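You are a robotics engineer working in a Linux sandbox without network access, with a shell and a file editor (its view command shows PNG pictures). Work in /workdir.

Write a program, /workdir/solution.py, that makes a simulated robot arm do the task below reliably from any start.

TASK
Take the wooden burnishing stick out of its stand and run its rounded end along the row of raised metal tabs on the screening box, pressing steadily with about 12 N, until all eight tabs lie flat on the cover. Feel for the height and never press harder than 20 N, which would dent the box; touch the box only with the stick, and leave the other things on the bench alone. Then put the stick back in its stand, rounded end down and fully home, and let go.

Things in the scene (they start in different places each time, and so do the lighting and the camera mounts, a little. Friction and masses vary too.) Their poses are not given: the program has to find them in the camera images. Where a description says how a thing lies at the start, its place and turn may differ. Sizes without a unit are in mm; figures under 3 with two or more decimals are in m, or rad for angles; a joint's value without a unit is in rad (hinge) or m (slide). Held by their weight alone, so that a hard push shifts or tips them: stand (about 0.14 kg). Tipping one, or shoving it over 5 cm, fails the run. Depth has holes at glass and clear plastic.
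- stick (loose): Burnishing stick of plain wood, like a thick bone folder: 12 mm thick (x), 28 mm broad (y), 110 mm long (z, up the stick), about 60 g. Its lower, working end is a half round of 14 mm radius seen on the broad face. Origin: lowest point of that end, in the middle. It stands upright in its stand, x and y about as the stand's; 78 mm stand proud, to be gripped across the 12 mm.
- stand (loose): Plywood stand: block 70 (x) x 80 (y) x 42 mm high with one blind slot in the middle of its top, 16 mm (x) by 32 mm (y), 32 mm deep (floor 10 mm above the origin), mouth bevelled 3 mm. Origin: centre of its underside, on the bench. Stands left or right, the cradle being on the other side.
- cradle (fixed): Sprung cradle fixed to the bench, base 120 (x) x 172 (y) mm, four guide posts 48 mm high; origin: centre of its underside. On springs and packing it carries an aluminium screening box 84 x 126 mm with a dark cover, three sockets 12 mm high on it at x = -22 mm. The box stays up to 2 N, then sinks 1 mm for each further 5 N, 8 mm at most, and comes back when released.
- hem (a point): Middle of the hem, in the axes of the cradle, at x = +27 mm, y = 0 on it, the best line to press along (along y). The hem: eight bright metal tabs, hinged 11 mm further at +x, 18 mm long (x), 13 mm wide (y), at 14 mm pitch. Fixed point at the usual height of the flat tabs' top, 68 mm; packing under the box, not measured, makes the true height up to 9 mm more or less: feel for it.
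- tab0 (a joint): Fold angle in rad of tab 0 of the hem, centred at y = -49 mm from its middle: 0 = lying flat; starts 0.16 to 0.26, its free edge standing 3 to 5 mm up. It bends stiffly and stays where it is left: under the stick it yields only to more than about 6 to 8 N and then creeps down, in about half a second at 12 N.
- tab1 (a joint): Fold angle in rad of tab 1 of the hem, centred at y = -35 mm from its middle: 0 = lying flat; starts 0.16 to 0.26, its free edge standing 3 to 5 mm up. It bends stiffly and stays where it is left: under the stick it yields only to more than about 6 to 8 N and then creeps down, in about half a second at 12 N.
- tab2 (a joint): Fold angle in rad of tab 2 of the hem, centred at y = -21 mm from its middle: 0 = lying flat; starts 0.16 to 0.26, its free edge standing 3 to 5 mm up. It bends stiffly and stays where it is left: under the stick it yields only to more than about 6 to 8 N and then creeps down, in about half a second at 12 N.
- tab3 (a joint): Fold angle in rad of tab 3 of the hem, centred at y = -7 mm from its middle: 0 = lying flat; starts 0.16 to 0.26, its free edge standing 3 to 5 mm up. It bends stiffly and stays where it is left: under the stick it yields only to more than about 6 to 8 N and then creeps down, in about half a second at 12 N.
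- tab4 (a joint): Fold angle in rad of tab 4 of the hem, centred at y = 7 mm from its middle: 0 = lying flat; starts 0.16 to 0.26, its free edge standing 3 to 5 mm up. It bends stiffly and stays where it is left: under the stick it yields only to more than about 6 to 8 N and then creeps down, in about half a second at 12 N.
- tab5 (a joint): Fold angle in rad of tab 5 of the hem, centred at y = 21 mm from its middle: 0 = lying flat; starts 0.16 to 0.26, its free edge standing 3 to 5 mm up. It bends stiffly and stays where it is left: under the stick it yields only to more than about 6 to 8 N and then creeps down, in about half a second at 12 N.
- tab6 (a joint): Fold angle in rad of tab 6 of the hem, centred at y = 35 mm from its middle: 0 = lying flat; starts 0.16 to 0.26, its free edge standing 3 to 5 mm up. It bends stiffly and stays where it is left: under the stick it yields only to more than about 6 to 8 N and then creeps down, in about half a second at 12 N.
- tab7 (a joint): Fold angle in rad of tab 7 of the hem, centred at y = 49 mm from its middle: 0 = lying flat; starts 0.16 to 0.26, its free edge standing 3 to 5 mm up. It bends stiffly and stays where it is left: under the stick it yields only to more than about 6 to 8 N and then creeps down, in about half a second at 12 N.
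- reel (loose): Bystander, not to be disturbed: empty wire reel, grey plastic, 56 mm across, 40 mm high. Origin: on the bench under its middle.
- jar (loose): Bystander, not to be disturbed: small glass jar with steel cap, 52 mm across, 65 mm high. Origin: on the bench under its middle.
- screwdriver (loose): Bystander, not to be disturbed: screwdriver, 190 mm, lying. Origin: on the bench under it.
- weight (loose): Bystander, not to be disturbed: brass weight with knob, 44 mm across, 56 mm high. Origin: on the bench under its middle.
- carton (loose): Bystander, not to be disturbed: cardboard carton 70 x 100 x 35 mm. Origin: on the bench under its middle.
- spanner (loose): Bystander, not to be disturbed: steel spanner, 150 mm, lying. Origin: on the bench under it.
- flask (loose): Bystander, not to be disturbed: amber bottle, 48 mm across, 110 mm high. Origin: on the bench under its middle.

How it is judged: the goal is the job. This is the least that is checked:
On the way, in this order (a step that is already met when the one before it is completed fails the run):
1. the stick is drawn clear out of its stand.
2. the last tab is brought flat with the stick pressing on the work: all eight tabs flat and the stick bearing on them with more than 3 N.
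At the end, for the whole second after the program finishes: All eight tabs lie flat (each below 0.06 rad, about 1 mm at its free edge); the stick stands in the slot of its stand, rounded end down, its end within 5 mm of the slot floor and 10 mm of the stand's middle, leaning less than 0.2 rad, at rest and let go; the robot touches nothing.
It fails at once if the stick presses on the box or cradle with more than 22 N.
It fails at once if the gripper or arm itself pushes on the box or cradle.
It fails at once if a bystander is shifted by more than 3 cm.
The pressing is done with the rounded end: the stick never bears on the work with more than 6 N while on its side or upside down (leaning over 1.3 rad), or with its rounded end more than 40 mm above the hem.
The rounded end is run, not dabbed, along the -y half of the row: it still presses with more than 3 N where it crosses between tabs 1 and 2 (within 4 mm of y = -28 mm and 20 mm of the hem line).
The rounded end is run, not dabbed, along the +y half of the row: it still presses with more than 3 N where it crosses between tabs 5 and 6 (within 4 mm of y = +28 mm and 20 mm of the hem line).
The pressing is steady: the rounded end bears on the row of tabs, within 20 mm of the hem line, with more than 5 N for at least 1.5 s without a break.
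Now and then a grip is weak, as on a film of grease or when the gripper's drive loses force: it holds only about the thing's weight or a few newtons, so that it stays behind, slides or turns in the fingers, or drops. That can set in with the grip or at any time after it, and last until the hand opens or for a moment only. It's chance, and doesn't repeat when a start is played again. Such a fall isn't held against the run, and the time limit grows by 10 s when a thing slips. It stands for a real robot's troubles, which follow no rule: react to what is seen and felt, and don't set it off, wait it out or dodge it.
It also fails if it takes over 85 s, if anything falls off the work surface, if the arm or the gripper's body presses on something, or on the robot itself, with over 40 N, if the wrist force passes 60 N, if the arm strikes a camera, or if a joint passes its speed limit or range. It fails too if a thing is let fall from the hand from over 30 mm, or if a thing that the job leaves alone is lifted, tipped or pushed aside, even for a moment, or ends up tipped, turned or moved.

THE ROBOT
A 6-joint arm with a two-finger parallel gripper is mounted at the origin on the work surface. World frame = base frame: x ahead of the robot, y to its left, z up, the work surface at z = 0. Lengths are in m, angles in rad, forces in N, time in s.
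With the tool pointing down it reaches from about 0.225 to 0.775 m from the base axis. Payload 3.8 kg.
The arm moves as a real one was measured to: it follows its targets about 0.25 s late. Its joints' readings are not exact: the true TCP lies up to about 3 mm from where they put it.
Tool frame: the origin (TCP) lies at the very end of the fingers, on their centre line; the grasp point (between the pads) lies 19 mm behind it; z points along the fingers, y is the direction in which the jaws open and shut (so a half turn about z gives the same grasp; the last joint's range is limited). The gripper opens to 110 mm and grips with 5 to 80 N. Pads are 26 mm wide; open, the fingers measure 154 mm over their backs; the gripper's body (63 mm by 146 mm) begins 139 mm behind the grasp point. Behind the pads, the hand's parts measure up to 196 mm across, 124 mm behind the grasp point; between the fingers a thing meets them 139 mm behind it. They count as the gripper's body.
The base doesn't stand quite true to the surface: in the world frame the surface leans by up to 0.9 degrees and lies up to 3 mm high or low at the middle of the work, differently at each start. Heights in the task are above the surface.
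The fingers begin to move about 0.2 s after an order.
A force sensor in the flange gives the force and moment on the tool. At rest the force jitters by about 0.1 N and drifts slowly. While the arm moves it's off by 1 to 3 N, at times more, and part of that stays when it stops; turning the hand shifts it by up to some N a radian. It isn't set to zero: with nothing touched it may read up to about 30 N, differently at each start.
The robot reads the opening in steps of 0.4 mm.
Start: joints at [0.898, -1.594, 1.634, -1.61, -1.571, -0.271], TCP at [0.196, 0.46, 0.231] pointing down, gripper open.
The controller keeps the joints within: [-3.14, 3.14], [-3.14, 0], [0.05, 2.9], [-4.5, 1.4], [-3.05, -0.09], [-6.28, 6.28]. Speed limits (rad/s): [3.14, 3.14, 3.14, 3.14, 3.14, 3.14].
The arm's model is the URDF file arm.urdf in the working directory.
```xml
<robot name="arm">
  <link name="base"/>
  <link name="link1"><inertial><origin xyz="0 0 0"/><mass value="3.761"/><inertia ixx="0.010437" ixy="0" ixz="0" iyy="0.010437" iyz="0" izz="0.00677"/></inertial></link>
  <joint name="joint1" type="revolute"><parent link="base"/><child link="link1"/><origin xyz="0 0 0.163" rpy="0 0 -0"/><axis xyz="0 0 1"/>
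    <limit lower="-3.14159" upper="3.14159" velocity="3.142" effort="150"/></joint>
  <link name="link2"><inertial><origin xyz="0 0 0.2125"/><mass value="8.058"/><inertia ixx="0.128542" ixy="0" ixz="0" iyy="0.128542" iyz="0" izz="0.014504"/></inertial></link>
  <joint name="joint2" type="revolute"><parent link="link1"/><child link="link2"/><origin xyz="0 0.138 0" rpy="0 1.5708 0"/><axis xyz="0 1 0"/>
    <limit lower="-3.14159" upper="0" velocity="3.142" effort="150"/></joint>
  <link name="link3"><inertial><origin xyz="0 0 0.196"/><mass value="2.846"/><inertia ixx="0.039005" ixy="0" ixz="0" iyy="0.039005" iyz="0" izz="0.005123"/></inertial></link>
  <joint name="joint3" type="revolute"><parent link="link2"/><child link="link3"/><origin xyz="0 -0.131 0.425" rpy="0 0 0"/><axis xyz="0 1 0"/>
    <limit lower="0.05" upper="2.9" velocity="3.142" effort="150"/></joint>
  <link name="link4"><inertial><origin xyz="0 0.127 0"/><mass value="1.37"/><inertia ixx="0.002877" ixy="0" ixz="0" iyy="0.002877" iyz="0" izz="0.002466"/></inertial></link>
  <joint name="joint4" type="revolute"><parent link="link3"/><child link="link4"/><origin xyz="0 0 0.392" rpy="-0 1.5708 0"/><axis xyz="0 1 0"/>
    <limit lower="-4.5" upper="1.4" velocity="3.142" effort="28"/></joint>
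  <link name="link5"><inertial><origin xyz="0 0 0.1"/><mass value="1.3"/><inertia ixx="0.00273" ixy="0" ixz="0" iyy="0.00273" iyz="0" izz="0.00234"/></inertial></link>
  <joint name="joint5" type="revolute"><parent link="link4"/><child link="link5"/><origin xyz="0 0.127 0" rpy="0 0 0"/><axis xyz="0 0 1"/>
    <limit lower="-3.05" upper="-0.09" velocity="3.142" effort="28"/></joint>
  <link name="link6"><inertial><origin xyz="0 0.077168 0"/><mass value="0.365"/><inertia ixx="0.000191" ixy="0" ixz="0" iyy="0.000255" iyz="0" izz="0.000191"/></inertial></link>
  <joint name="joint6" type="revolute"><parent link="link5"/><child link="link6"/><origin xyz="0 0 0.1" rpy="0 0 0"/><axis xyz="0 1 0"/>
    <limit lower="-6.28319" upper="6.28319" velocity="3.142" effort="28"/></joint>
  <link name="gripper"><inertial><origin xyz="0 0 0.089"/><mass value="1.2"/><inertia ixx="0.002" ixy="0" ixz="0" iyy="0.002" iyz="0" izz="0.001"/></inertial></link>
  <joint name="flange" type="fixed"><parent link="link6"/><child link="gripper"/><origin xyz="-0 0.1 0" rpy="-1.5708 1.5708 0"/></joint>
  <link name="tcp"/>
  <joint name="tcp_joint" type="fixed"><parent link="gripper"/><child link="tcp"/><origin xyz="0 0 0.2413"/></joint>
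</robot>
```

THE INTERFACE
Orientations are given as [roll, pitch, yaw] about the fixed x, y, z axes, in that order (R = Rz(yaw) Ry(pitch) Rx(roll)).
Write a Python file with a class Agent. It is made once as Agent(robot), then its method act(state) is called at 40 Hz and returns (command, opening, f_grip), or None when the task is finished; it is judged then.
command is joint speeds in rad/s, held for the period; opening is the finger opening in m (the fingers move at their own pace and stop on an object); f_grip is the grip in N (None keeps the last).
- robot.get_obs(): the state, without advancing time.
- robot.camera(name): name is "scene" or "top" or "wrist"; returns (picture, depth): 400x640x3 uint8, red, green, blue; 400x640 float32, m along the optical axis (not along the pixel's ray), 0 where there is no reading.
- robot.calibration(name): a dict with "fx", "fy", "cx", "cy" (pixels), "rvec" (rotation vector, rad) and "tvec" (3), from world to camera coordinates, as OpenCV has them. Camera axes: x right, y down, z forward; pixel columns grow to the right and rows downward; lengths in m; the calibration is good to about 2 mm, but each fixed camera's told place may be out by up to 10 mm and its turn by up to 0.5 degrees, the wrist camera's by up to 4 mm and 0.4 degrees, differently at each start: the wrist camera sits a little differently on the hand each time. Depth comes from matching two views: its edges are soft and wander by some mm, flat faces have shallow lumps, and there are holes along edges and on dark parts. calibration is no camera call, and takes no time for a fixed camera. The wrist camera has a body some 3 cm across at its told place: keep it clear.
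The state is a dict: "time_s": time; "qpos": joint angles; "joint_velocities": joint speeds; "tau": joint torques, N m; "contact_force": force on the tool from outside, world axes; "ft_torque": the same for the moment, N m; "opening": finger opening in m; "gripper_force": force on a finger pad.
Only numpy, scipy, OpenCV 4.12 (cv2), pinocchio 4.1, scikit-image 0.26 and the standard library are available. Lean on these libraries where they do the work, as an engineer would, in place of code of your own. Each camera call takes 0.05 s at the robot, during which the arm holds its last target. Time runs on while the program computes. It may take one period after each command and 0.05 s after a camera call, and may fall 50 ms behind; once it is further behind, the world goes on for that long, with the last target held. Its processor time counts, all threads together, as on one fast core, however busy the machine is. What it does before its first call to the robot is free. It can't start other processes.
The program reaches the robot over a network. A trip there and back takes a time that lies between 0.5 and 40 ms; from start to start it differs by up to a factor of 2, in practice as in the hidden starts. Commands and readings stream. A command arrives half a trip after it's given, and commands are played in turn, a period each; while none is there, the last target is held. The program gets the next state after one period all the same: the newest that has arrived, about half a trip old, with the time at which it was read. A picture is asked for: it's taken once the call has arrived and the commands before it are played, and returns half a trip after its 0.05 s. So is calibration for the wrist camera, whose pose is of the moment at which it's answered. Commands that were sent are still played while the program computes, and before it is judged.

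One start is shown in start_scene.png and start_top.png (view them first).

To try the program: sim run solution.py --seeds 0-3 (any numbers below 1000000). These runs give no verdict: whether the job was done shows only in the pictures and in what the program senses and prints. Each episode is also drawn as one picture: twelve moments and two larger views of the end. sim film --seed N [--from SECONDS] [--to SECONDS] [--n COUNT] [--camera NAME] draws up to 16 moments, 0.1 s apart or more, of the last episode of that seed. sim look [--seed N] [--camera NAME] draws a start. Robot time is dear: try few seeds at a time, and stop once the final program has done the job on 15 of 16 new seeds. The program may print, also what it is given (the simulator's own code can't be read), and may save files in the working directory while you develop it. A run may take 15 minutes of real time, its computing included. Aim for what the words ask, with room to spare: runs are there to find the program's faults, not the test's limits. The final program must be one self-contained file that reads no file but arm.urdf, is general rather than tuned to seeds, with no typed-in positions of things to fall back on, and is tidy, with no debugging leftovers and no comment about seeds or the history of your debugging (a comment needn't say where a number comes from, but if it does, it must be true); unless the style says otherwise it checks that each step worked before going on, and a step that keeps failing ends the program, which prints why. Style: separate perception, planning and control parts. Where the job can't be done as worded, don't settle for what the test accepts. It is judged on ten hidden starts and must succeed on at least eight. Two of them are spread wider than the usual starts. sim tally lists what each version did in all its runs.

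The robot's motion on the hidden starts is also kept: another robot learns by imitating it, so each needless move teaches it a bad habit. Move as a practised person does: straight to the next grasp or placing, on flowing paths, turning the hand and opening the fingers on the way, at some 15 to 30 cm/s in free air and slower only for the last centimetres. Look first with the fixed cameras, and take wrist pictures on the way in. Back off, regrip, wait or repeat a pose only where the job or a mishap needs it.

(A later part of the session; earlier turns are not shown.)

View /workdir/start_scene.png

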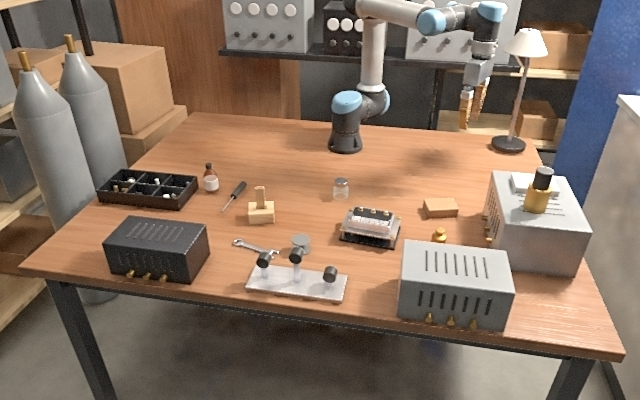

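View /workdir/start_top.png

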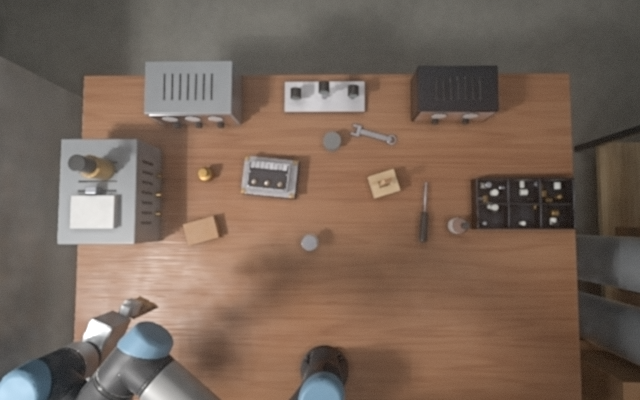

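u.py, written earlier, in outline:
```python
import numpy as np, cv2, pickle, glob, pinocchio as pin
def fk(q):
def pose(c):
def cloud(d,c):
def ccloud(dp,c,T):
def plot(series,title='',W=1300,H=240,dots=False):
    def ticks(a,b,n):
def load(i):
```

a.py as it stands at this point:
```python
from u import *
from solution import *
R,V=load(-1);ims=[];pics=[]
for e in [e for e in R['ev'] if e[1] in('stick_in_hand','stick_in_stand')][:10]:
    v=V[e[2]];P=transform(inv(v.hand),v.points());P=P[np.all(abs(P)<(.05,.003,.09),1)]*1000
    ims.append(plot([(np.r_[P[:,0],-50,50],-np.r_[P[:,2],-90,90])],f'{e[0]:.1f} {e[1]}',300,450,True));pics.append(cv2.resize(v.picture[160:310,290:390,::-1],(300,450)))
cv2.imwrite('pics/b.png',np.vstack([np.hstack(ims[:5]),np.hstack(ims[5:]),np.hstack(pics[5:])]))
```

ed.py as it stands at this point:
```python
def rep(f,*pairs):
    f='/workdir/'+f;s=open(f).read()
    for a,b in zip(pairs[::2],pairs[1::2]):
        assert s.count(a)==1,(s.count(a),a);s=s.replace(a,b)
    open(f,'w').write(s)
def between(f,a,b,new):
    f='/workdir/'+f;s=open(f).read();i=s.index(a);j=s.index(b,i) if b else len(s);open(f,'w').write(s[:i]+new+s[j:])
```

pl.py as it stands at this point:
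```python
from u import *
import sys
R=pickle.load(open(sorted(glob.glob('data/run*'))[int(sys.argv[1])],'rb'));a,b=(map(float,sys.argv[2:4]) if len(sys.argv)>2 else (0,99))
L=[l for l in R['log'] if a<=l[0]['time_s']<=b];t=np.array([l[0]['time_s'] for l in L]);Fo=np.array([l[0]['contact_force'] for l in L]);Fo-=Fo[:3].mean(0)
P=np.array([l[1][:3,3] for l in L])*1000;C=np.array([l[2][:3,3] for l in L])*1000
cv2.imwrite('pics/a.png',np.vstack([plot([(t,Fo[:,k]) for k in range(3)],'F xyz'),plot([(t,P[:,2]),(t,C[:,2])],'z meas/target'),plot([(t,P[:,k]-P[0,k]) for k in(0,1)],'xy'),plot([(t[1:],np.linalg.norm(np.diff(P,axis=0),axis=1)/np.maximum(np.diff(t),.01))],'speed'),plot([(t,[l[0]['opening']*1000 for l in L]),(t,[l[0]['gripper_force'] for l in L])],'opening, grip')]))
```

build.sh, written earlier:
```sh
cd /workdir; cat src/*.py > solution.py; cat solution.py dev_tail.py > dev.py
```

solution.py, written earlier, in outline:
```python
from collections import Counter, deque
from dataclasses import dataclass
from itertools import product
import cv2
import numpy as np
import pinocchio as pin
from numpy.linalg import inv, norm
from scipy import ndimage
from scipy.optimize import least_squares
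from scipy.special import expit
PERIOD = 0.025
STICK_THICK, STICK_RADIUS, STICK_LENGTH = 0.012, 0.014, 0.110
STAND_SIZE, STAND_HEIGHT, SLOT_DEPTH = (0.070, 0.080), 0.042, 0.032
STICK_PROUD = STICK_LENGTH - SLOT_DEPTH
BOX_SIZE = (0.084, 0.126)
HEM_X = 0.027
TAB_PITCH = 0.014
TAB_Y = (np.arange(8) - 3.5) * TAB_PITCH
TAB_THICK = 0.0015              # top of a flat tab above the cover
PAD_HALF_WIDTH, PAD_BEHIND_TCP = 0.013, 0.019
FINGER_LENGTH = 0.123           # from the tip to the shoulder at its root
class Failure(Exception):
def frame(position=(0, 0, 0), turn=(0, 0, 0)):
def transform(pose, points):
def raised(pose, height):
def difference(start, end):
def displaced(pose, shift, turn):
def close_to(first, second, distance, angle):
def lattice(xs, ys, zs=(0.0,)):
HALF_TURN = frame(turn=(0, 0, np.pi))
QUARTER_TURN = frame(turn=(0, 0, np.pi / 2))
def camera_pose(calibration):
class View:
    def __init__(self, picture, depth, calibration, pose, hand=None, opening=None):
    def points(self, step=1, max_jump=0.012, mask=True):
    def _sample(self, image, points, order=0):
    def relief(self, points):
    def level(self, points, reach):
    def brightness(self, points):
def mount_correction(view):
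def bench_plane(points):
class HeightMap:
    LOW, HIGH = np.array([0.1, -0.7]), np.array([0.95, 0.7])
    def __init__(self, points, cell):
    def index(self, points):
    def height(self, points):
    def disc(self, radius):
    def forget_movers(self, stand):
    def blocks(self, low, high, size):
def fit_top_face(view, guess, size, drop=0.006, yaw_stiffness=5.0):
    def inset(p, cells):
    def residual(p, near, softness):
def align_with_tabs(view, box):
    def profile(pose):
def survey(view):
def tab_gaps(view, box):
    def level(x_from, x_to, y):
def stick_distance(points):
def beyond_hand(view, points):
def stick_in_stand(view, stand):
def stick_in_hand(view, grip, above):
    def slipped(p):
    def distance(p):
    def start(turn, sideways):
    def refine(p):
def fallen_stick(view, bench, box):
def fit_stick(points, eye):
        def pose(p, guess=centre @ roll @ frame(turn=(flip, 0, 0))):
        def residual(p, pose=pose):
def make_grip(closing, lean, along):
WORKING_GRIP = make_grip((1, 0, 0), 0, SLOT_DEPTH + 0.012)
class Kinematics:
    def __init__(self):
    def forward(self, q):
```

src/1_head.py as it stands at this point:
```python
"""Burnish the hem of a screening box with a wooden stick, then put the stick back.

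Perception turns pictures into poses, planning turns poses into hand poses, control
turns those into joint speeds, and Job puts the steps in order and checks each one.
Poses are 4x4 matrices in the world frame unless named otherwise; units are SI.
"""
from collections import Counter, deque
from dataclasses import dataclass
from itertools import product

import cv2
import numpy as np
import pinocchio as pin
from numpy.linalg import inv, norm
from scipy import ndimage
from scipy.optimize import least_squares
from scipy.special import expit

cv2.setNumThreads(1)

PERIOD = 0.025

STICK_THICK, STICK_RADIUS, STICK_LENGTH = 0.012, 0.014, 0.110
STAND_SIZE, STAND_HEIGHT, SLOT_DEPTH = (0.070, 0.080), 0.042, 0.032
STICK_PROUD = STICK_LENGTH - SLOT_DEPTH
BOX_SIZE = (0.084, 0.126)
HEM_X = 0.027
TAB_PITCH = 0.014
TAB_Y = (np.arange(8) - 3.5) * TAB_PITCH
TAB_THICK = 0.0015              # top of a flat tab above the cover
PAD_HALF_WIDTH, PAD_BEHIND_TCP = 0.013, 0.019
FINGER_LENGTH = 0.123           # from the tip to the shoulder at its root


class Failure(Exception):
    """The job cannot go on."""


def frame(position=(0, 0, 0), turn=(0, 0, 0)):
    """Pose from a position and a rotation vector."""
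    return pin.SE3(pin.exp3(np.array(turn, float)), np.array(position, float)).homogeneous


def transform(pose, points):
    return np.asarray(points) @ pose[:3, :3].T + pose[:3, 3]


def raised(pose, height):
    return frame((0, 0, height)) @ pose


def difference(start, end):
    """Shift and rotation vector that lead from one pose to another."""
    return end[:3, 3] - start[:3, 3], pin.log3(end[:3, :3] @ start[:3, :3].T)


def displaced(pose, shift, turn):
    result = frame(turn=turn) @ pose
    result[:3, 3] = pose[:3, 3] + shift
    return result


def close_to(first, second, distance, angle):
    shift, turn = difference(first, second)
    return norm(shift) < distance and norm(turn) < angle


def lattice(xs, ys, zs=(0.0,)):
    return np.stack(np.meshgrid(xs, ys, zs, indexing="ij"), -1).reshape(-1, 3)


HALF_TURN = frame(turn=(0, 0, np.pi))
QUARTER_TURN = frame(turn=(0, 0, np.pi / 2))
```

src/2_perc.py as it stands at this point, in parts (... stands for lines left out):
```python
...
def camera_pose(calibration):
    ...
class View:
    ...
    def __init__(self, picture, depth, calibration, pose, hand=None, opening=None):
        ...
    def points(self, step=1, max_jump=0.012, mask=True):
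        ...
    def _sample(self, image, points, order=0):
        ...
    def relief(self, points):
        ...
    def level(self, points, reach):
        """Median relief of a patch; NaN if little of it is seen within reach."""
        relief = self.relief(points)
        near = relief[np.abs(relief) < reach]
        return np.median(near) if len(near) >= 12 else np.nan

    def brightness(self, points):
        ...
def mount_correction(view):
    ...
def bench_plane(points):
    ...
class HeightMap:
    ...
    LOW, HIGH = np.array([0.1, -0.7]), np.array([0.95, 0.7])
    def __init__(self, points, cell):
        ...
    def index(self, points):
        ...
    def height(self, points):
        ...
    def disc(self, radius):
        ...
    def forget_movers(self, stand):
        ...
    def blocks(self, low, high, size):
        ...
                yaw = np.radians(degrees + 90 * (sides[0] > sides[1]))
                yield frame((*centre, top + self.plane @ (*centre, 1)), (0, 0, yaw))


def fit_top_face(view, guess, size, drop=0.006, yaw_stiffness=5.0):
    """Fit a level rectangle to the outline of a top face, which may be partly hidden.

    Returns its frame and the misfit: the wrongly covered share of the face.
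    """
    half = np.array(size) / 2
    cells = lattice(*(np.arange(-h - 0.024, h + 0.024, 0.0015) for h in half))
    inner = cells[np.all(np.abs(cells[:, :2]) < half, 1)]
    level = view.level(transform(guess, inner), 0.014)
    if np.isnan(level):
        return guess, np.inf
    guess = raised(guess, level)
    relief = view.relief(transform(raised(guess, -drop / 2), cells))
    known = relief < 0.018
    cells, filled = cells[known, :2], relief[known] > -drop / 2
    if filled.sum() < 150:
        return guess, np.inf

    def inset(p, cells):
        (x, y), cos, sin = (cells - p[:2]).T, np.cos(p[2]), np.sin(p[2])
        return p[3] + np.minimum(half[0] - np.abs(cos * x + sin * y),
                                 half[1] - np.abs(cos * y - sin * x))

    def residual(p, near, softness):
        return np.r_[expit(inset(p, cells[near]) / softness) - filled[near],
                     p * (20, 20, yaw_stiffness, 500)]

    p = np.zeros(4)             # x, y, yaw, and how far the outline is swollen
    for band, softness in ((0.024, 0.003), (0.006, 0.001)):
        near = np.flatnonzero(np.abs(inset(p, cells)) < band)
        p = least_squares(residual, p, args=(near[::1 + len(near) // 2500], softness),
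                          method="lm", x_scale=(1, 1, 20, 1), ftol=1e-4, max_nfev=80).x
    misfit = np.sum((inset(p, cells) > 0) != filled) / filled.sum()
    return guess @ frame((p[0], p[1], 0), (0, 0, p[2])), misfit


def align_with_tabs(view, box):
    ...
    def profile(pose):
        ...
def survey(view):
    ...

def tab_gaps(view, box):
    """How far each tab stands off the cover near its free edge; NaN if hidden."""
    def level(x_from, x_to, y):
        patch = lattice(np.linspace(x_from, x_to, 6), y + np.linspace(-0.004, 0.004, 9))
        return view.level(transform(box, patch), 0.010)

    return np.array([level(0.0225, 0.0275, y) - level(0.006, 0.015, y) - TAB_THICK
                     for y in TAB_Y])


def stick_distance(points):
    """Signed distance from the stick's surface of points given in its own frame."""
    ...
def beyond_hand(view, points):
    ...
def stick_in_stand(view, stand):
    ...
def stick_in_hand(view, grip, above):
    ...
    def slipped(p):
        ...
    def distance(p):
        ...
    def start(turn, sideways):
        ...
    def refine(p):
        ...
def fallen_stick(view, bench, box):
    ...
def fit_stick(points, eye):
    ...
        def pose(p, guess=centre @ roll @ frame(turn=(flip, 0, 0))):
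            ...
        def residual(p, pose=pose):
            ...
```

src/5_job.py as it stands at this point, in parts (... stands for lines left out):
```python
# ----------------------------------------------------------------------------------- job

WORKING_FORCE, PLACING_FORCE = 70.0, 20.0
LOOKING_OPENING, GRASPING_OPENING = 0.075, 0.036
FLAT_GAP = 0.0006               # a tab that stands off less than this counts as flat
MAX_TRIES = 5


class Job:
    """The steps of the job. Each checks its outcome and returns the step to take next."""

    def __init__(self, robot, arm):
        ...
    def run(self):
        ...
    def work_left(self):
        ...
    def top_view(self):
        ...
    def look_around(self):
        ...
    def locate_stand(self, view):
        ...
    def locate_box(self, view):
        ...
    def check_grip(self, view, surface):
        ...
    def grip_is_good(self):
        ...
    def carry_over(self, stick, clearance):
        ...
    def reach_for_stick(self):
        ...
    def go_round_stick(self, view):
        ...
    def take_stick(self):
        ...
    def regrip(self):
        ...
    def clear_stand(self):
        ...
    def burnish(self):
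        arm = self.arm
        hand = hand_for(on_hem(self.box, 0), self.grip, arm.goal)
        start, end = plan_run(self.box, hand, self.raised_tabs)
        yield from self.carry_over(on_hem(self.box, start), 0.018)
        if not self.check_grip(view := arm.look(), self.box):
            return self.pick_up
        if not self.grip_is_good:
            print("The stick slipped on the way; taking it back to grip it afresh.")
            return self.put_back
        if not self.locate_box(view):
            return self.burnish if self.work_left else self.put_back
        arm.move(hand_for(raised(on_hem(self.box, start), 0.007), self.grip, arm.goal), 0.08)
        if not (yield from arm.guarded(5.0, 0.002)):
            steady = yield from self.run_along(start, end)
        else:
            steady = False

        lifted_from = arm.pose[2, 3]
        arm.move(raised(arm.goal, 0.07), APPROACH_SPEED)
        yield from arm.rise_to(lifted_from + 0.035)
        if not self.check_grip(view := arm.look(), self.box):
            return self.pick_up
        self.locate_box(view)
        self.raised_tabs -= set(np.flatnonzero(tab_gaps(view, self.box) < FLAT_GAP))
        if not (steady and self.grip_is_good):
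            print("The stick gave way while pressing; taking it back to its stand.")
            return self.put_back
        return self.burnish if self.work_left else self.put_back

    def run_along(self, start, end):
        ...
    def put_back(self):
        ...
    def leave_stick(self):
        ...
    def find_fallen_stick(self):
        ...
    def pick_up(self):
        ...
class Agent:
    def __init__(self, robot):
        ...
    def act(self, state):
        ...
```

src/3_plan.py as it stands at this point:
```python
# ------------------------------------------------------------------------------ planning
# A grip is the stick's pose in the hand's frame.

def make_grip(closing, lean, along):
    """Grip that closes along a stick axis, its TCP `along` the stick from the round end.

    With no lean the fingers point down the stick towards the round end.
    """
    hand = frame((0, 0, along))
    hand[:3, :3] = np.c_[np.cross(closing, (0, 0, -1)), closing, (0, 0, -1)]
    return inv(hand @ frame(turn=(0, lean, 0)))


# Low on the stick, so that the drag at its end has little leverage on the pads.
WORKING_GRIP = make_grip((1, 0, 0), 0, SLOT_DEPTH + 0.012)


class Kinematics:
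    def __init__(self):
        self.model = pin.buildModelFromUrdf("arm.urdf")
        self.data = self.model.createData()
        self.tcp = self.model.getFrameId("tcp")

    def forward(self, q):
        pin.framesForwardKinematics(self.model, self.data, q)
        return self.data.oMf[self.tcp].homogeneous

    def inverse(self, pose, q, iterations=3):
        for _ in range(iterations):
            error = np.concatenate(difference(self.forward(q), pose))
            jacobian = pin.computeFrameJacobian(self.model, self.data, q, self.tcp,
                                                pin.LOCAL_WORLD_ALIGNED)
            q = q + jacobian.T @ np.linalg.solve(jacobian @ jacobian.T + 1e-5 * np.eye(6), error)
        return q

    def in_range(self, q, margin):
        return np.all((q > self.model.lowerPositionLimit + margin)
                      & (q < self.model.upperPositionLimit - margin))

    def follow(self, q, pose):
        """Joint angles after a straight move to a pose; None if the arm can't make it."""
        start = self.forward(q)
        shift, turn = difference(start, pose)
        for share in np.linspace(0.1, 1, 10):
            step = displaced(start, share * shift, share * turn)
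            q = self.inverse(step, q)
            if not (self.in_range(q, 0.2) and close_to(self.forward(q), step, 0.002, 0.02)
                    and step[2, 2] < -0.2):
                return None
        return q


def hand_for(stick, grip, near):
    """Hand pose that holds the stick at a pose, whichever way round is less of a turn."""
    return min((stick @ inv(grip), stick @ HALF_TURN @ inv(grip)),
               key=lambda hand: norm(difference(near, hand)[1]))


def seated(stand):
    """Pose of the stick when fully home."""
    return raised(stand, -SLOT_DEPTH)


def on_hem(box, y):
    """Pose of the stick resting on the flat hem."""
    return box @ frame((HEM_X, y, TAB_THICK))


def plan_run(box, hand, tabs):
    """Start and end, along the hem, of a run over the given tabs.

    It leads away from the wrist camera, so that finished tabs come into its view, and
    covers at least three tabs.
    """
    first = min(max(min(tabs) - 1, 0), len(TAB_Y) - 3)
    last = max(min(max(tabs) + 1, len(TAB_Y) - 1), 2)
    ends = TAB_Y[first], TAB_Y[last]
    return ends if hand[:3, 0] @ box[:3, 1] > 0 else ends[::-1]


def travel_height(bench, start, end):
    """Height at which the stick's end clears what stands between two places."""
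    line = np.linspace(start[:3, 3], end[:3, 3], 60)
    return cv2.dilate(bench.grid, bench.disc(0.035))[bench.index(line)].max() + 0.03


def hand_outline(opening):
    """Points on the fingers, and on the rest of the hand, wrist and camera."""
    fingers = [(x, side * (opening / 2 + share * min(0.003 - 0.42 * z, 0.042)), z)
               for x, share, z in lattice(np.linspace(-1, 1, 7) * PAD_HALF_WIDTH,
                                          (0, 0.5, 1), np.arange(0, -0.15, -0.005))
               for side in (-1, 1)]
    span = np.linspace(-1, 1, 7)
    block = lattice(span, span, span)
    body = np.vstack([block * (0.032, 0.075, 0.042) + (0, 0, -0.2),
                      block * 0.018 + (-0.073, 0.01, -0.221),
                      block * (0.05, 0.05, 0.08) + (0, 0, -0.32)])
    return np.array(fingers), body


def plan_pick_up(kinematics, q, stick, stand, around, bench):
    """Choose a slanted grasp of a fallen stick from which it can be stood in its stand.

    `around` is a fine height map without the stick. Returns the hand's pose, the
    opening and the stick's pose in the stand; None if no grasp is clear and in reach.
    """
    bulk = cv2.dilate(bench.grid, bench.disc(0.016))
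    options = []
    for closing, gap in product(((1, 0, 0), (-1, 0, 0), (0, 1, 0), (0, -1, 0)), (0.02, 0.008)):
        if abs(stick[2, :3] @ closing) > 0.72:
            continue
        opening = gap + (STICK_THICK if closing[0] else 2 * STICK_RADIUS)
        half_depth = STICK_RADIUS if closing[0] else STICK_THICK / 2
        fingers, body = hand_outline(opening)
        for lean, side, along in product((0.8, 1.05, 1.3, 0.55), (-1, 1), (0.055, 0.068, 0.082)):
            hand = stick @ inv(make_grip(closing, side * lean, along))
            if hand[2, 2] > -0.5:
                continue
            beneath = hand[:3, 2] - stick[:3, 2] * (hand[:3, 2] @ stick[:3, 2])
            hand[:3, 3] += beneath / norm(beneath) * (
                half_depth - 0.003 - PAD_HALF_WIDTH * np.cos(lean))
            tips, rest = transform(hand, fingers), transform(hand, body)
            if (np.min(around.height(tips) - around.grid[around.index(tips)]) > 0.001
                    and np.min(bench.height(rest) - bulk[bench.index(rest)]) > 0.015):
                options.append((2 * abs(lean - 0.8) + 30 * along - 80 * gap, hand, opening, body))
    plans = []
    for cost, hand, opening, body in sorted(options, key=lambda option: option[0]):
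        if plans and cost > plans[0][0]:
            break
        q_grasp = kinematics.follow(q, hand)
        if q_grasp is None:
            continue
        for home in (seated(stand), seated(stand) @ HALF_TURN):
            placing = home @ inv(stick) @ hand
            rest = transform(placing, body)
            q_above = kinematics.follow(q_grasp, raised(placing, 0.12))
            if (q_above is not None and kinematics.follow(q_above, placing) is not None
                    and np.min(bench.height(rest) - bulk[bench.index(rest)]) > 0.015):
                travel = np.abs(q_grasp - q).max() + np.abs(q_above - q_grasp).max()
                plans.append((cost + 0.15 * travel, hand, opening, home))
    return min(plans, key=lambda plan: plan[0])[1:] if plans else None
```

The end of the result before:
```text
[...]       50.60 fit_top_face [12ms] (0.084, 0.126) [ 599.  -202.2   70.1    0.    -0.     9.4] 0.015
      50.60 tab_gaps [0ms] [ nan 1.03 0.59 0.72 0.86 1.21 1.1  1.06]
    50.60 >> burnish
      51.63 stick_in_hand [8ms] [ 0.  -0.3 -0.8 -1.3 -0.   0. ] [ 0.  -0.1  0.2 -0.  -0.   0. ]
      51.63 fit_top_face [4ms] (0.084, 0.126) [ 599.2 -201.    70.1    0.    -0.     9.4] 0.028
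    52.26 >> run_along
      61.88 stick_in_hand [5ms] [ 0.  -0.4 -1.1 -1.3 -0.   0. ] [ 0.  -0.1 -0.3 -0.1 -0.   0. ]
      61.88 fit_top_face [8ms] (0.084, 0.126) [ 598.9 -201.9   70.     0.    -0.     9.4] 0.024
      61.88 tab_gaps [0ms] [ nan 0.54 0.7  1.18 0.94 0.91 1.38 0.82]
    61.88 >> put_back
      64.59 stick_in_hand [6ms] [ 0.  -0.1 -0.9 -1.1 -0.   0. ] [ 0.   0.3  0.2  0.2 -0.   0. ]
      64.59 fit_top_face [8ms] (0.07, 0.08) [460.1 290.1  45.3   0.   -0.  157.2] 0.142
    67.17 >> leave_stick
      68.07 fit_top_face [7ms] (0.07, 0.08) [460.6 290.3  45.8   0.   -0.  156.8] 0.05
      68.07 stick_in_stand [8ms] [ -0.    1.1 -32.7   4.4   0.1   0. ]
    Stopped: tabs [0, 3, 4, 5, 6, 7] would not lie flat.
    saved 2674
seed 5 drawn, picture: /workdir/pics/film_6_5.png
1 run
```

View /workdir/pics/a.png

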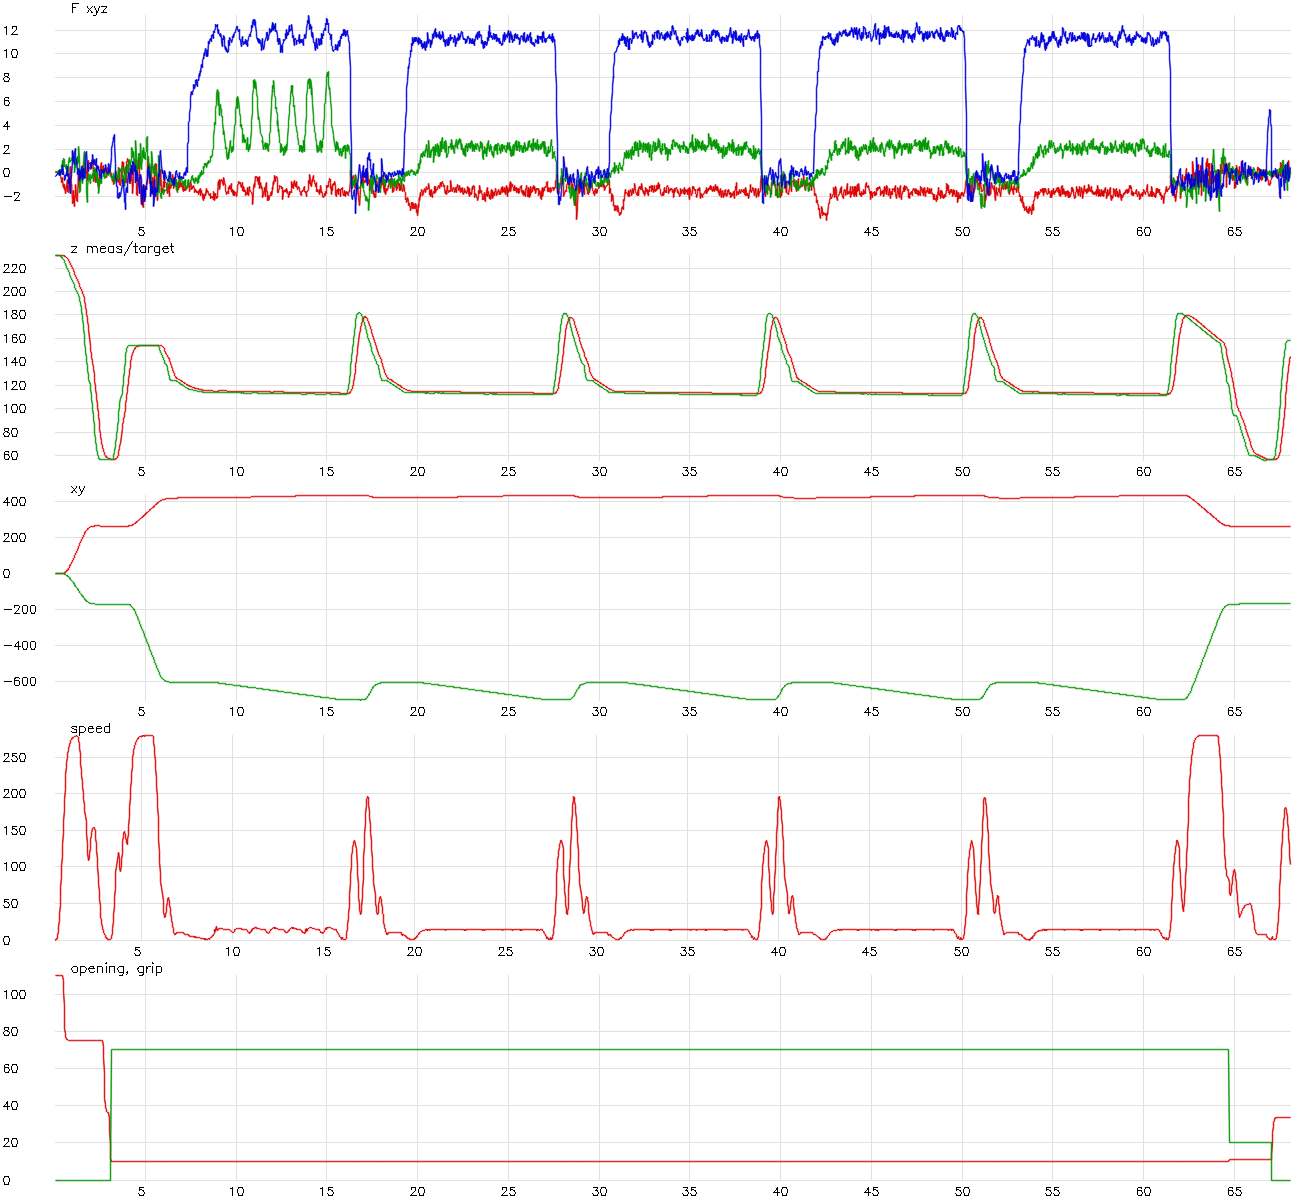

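```bash
cd /workdir; cat > a.py <<'E'
from u import *
from solution import *
R,V=load(-1);ser=[];xs=np.arange(0,.041,.001)
for e in [e for e in R['ev'] if e[1]=='tab_gaps']:
    v=V[e[2]];box=e[3][0];ys=np.arange(-.035,.053,.001);r=v.relief(transform(box,lattice(xs,ys))).reshape(len(xs),-1);pr=np.nanmedian(r,1)*1000;ser.append((xs*1000,pr));print('slope',np.polyfit(xs[24:36]*1000,pr[24:36],1),sh(inv(box)@v.hand))
d=pickle.load(open(sorted(glob.glob('data/probe*'))[0],'rb'));I=d['info'];X=inv(fk(I['q0']))@pose(I['cw']);p=d['pics'][-1];h=fk(p['b']['qpos']);w=View(p['im'],p['d'],I['cw'],h@X,h,.012)
b=fit_top_face(w,frame((*I['cr'][:2],.066),(0,0,I['cr'][2])),BOX_SIZE)[0];r=w.relief(transform(b,lattice(xs,np.arange(.01,.053,.001)))).reshape(len(xs),-1);pr=np.nanmedian(r,1)*1000;ser.append((xs*1000,pr));print('raised',np.polyfit(xs[24:36]*1000,pr[24:36],1),tab_gaps(w,b))
a=[e[0] for e in R['ev'] if e[1]=='run_along'];b=[e[0] for e in R['ev'] if e[1]=='end_run_along'];s2=[];s3=[]
for t0,t1 in zip(a,b):
    L=[l for l in R['log'] if t0<l[0]['time_s']<t1];P=transform(inv(box),np.array([l[1][:3,3] for l in L]))*1000;k=P[:,2]<46;s2.append((P[k,1],P[k,2]))
    if not s3:t=[l[0]['time_s'] for l in L];Fo=np.array([l[0]['contact_force'] for l in L]);s3=[(t,Fo[:,k]-Fo[:15,k].mean()) for k in range(3)]+[(t,P[:,2]-44)]
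cv2.imwrite('pics/b.png',np.vstack([plot(ser,'cross section'),plot(s2,'z vs y per pass'),plot(s3,'first pass'),cv2.resize(v.picture[70:230,190:450,::-1],(1300,800),interpolation=cv2.INTER_CUBIC)]))
E
python a.py
```

View /workdir/pics/b.png

```text
slope [-0.0068  2.1902] [ 27.9 -47.9  84.1 180.   -1.  -90. ]
slope [0.0173 1.4421] [ 27.7 -47.7  84.1 180.   -1.2 -90. ]
slope [0.0278 1.0937] [ 27.7 -47.8  84.  180.   -1.3 -90.1]
slope [0.0145 1.6135] [ 27.6 -47.   84.2 180.   -0.9 -90. ]
slope [0.0045 1.9725] [ 27.7 -47.7  84.2 180.   -1.3 -89.9]
raised [-0.1643  8.7704] [   nan    nan    nan 0.0038 0.0042 0.0039 0.0033 0.0047]
```

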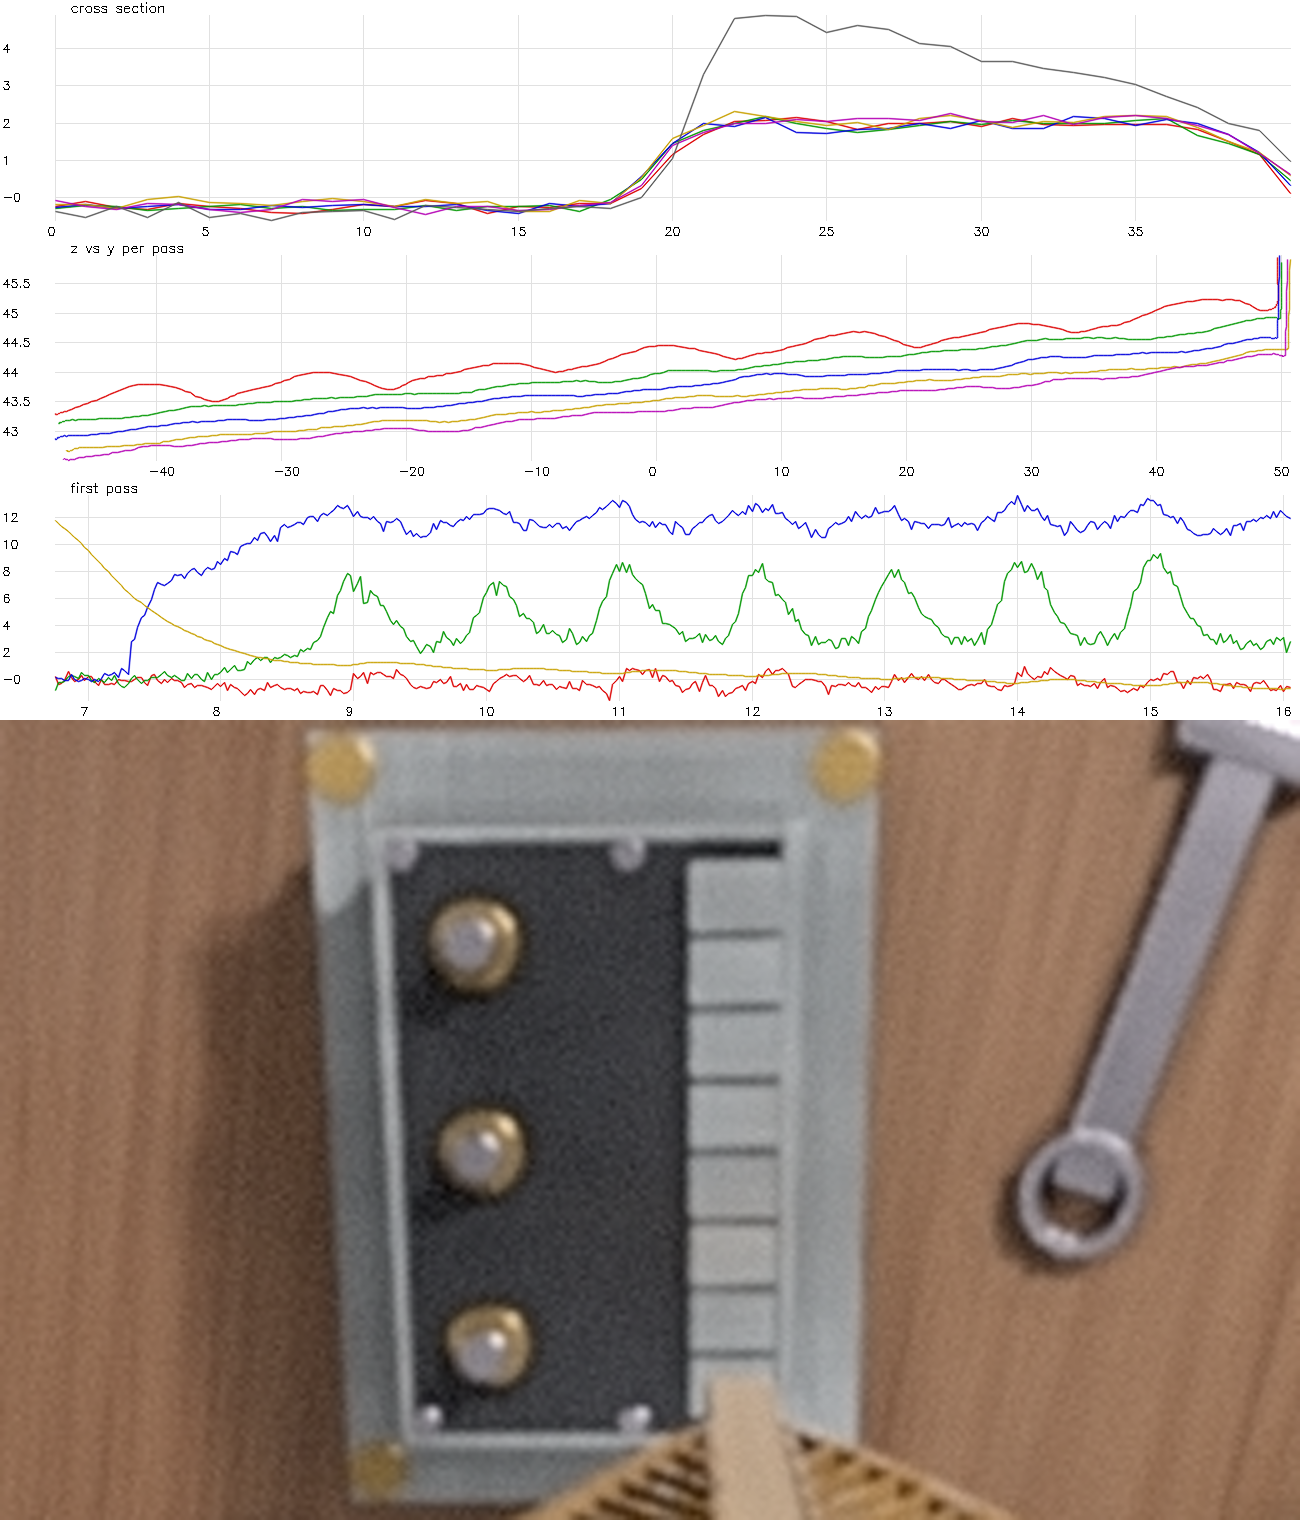

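```bash
cd /workdir; python - <<'E'
from ed import *
rep('src/1_head.py','TAB_THICK = 0.0015','TAB_THICK = 0.0023')
rep('src/2_perc.py','''    misfit = np.sum((inset(p, cells) > 0) != filled) / filled.sum()
''','''    rim = np.abs(inset(p, cells)) < 0.012
    misfit = np.mean((inset(p, cells[rim]) > 0) != filled[rim]) if rim.any() else np.inf
''','the misfit: the wrongly covered share of the face.','the misfit: the share of the rim that disagrees with it.',
'''        """Median relief of a patch; NaN if little of it is seen within reach."""''','''        """Typical relief of a patch; NaN if little of it is seen within reach."""''',
'''        near = relief[np.abs(relief) < reach]
        return np.median(near) if len(near) >= 12 else np.nan''','''        near = relief[np.abs(relief) < reach]
        return trim_mean(near, 0.25) if len(near) >= 30 else np.nan''',
'np.linspace(x_from, x_to, 6), y + np.linspace(-0.004, 0.004, 9)','np.linspace(x_from, x_to, 9), y + np.linspace(-0.005, 0.005, 13)',
'level(0.0225, 0.0275, y) - level(0.006, 0.015, y)','level(0.022, 0.028, y) - level(0.007, 0.016, y)')
rep('src/1_head.py','import expit\n','import expit\nfrom scipy.stats import trim_mean\n')
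rep('src/5_job.py','''        arm.move(raised(arm.goal, 0.07), APPROACH_SPEED)
        yield from arm.rise_to(lifted_from + 0.035)''','''        follow_through = 0.016 * np.sign(end - start)       # shows the last tab to the camera
        arm.move(frame(self.box[:3, :3] @ (0, follow_through, 0.06)) @ arm.goal, APPROACH_SPEED)
        yield from arm.rise_to(lifted_from + 0.03)''','FLAT_GAP = 0.0006','FLAT_GAP = 0.0007')
rep('src/3_plan.py','ends = TAB_Y[first], TAB_Y[last]','ends = TAB_Y[first] - 0.001, TAB_Y[last] + 0.001')
E
sh build.sh; cat > a.py <<'E'
from u import *
from solution import *
for i in(-2,-1):
  R,V=load(i)
  print([round(fit_top_face(V[e[2]],*e[3][:2],drop=.006 if V[e[2]].hand is not None else .012)[1].item(),2) for e in R['ev'] if e[1]=='fit_top_face'])
G=np.array([tab_gaps(V[e[2]],e[3][0]) for e in R['ev'] if e[1]=='tab_gaps'])*1000;print(G.round(2),np.nanmean(G),np.nanstd(G))
E
python a.py; sim run dev.py --seeds 6-7;python pl.py -1
```

View /workdir/pics/a.png

```text
[0.05, 0.16, 0.07, 0.03, 0.03, 0.02, 0.01, 0.01, 0.02, 0.03, 0.02, 0.02, 0.02, 0.03, 0.01, 0.02]
[0.08, 0.19, 0.06, 0.02, 0.02, 0.03, 0.01, 0.02, 0.02, 0.02, 0.01, 0.02, 0.02, 0.03, 0.02, 0.02]
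[[  nan  0.05  0.15  0.25  0.19  0.08  0.14 -0.16]
 [  nan  0.11  0.05 -0.16  0.09  0.21  0.25  0.03]
 [  nan  0.27 -0.04  0.03  0.1  -0.23 -0.09 -0.13]
 [  nan -0.03 -0.17  0.04 -0.07  0.16  0.07  0.22]
 [  nan -0.18 -0.13  0.12  0.06  0.04  0.26  0.06]] 0.04730257085990118 0.13930182714363304
seed 6: ran (27.04 s, 0.1 s of it while the program computed)
  peaks (forces smoothed over 0.04 s; joint_speed as a share of its limit): {'wrist_N': 14.71, 'joint_speed': 0.24}
  printed:
      0.01 fit_top_face [20ms] (0.07, 0.08) [ 390.5 -445.    41.     0.     0.   -11.3] 0.057
      0.01 fit_top_face [16ms] (0.07, 0.08) [ 389.2 -443.5   40.7    0.    -0.   153.6] 0.066
      0.01 fit_top_face [8ms] (0.07, 0.08) [ 656.3 -167.1   41.4    0.    -0.   172.4] 0.049
      0.01 fit_top_face [7ms] (0.07, 0.08) [ 656.4 -167.8   41.7    0.     0.  -100.5] 0.202
      0.01 fit_top_face [4ms] (0.084, 0.126) [597.8 218.4  72.9   0.   -0.   21. ] 0.067
      0.01 align_with_tabs [0ms] [597.8 218.4  72.9   0.   -0.   21. ]
      0.01 mount_correction [16ms] [0.3 1.4 2.8]
    0.01 >> reach_for_stick
      3.54 fit_top_face [4ms] (0.07, 0.08) [ 657.2 -165.5   41.2    0.    -0.   172.7] 0.03
      3.54 stick_in_stand [8ms] [  0.    0.3 -32.    1.   -0.   -0. ]
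    3.54 >> take_stick
      5.28 stick_in_hand [4ms] [ 0.  -0.2 -0.4 -0.2 -0.   0. ] [ 0.  -0.2 -0.4 -0.2 -0.   0. ]
    The stick slipped while being drawn; gripping it afresh.
    5.70 >> regrip
      6.05 fit_top_face [7ms] (0.07, 0.08) [ 657.2 -164.9   40.8    0.    -0.   171.9] 0.023
      6.05 stick_in_stand [4ms] [  0.3  -0.2 -32.2  -0.8  -1.2   0. ]
    6.05 >> take_stick
      7.44 stick_in_hand [10ms] [ 0.  -0.6  0.2 -3.9 -0.   0. ] [ 0.  -0.6  0.2 -3.9 -0.   0. ]
    7.44 >> burnish
      9.86 stick_in_hand [6ms] [ 0.  -1.3  0.1 -4.3 -0.   0. ] [ 0.  -0.7 -0.2 -0.3 -0.   0. ]
      9.86 fit_top_face [10ms] (0.084, 0.126) [601.3 221.7  75.1   0.   -0.   21.1] 0.013
    10.43 >> run_along
      20.60 stick_in_hand [6ms] [ 0.  -0.4  0.3 -3.7 -0.   0. ] [ 0.   0.9  0.3  0.5 -0.   0. ]
      20.60 fit_top_face [12ms] (0.084, 0.126) [600.8 219.6  74.3   0.   -0.   21. ] 0.021
      20.60 tab_gaps [0ms] [-0.14 -0.45 -0.11 -0.64 -0.14 -0.02 -0.27  0.09]
    20.60 >> put_back
      22.47 stick_in_hand [6ms] [ 0.  -1.   0.4 -4.1 -0.   0. ] [ 0.  -0.6  0.  -0.4 -0.   0. ]
      22.47 fit_top_face [8ms] (0.07, 0.08) [ 657.3 -163.5   40.5    0.    -0.   171.9] 0.026
    24.77 >> leave_stick
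      25.67 fit_top_face [6ms] (0.07, 0.08) [ 657.2 -164.2   40.9    0.    -0.   172.3] 0.02
      25.67 stick_in_stand [8ms] [ -0.    0.9 -31.7   3.9   0.    0. ]
    Done: all tabs are flat and the stick is home.
    saved 999
seed 7: ran (24.62 s, 0.16 s of it while the program computed)
  peaks (forces smoothed over 0.04 s; joint_speed as a share of its limit): {'wrist_N': 15.11, 'joint_speed': 0.3}
  printed:
      0.02 fit_top_face [8ms] (0.07, 0.08) [560.6 281.   39.5   0.   -0.   16.3] 0.054
      0.02 fit_top_face [23ms] (0.07, 0.08) [563.1 272.2  39.7   0.   -0.  105.9] 0.133
      0.02 fit_top_face [12ms] (0.07, 0.08) [870.5  89.3  56.1   0.   -0.  171.4] 0.06
      0.02 fit_top_face [19ms] (0.07, 0.08) [868.7  88.5  56.2   0.    0.  -76.9] 0.07
      0.02 fit_top_face [8ms] (0.084, 0.126) [ 559.2 -240.3   56.7    0.    -0.   150.8] 0.065
      0.02 align_with_tabs [4ms] [ 559.2 -240.3   56.7    0.     0.   -28.3]
      0.02 mount_correction [24ms] [ 0.3 -0.7  0.4]
    0.02 >> reach_for_stick
      2.24 fit_top_face [7ms] (0.07, 0.08) [564.9 281.1  43.7   0.   -0.   16.8] 0.026
      2.24 stick_in_stand [8ms] [  0.2  -0.2 -31.7  -0.7  -0.9   0. ]
    2.24 >> take_stick
      4.00 stick_in_hand [6ms] [ 0.  -0.1  1.2 -0.3 -0.   0. ] [ 0.  -0.1  1.2 -0.3 -0.   0. ]
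    4.00 >> burnish
      6.53 stick_in_hand [6ms] [ 0.   0.2  1.2 -0.2 -0.   0. ] [ 0.   0.2  0.   0.1 -0.   0. ]
      6.53 fit_top_face [4ms] (0.084, 0.126) [ 559.9 -238.1   61.7    0.     0.   -28.4] 0.031
    7.15 >> run_along
      17.20 stick_in_hand [4ms] [ 0.  -0.2  1.1 -0.4 -0.   0. ] [ 0.  -0.4 -0.1 -0.2 -0.   0. ]
      17.20 fit_top_face [8ms] (0.084, 0.126) [ 558.4 -237.3   60.5    0.     0.   -28.2] 0.023
      17.20 tab_gaps [4ms] [ 0.01  0.32  0.15  0.26  0.09 -0.14  0.16 -0.04]
    17.20 >> put_back
      20.00 stick_in_hand [3ms] [ 0.   0.2  1.3 -0.2 -0.   0. ] [ 0.   0.5  0.3  0.2 -0.   0. ]
      20.00 fit_top_face [8ms] (0.07, 0.08) [563.4 282.2  44.7   0.   -0.   17.1] 0.025
    22.27 >> leave_stick
      23.18 fit_top_face [8ms] (0.07, 0.08) [564.2 281.9  45.2   0.   -0.   17.7] 0.019
      23.18 stick_in_stand [4ms] [  0.1  -0.6 -31.5  -2.6  -0.6   0. ]
    Done: all tabs are flat and the stick is home.
    saved 902
seed 6 drawn, picture: /workdir/pics/film_8_6.png
seed 7 drawn, picture: /workdir/pics/film_8_7.png
2 run
```

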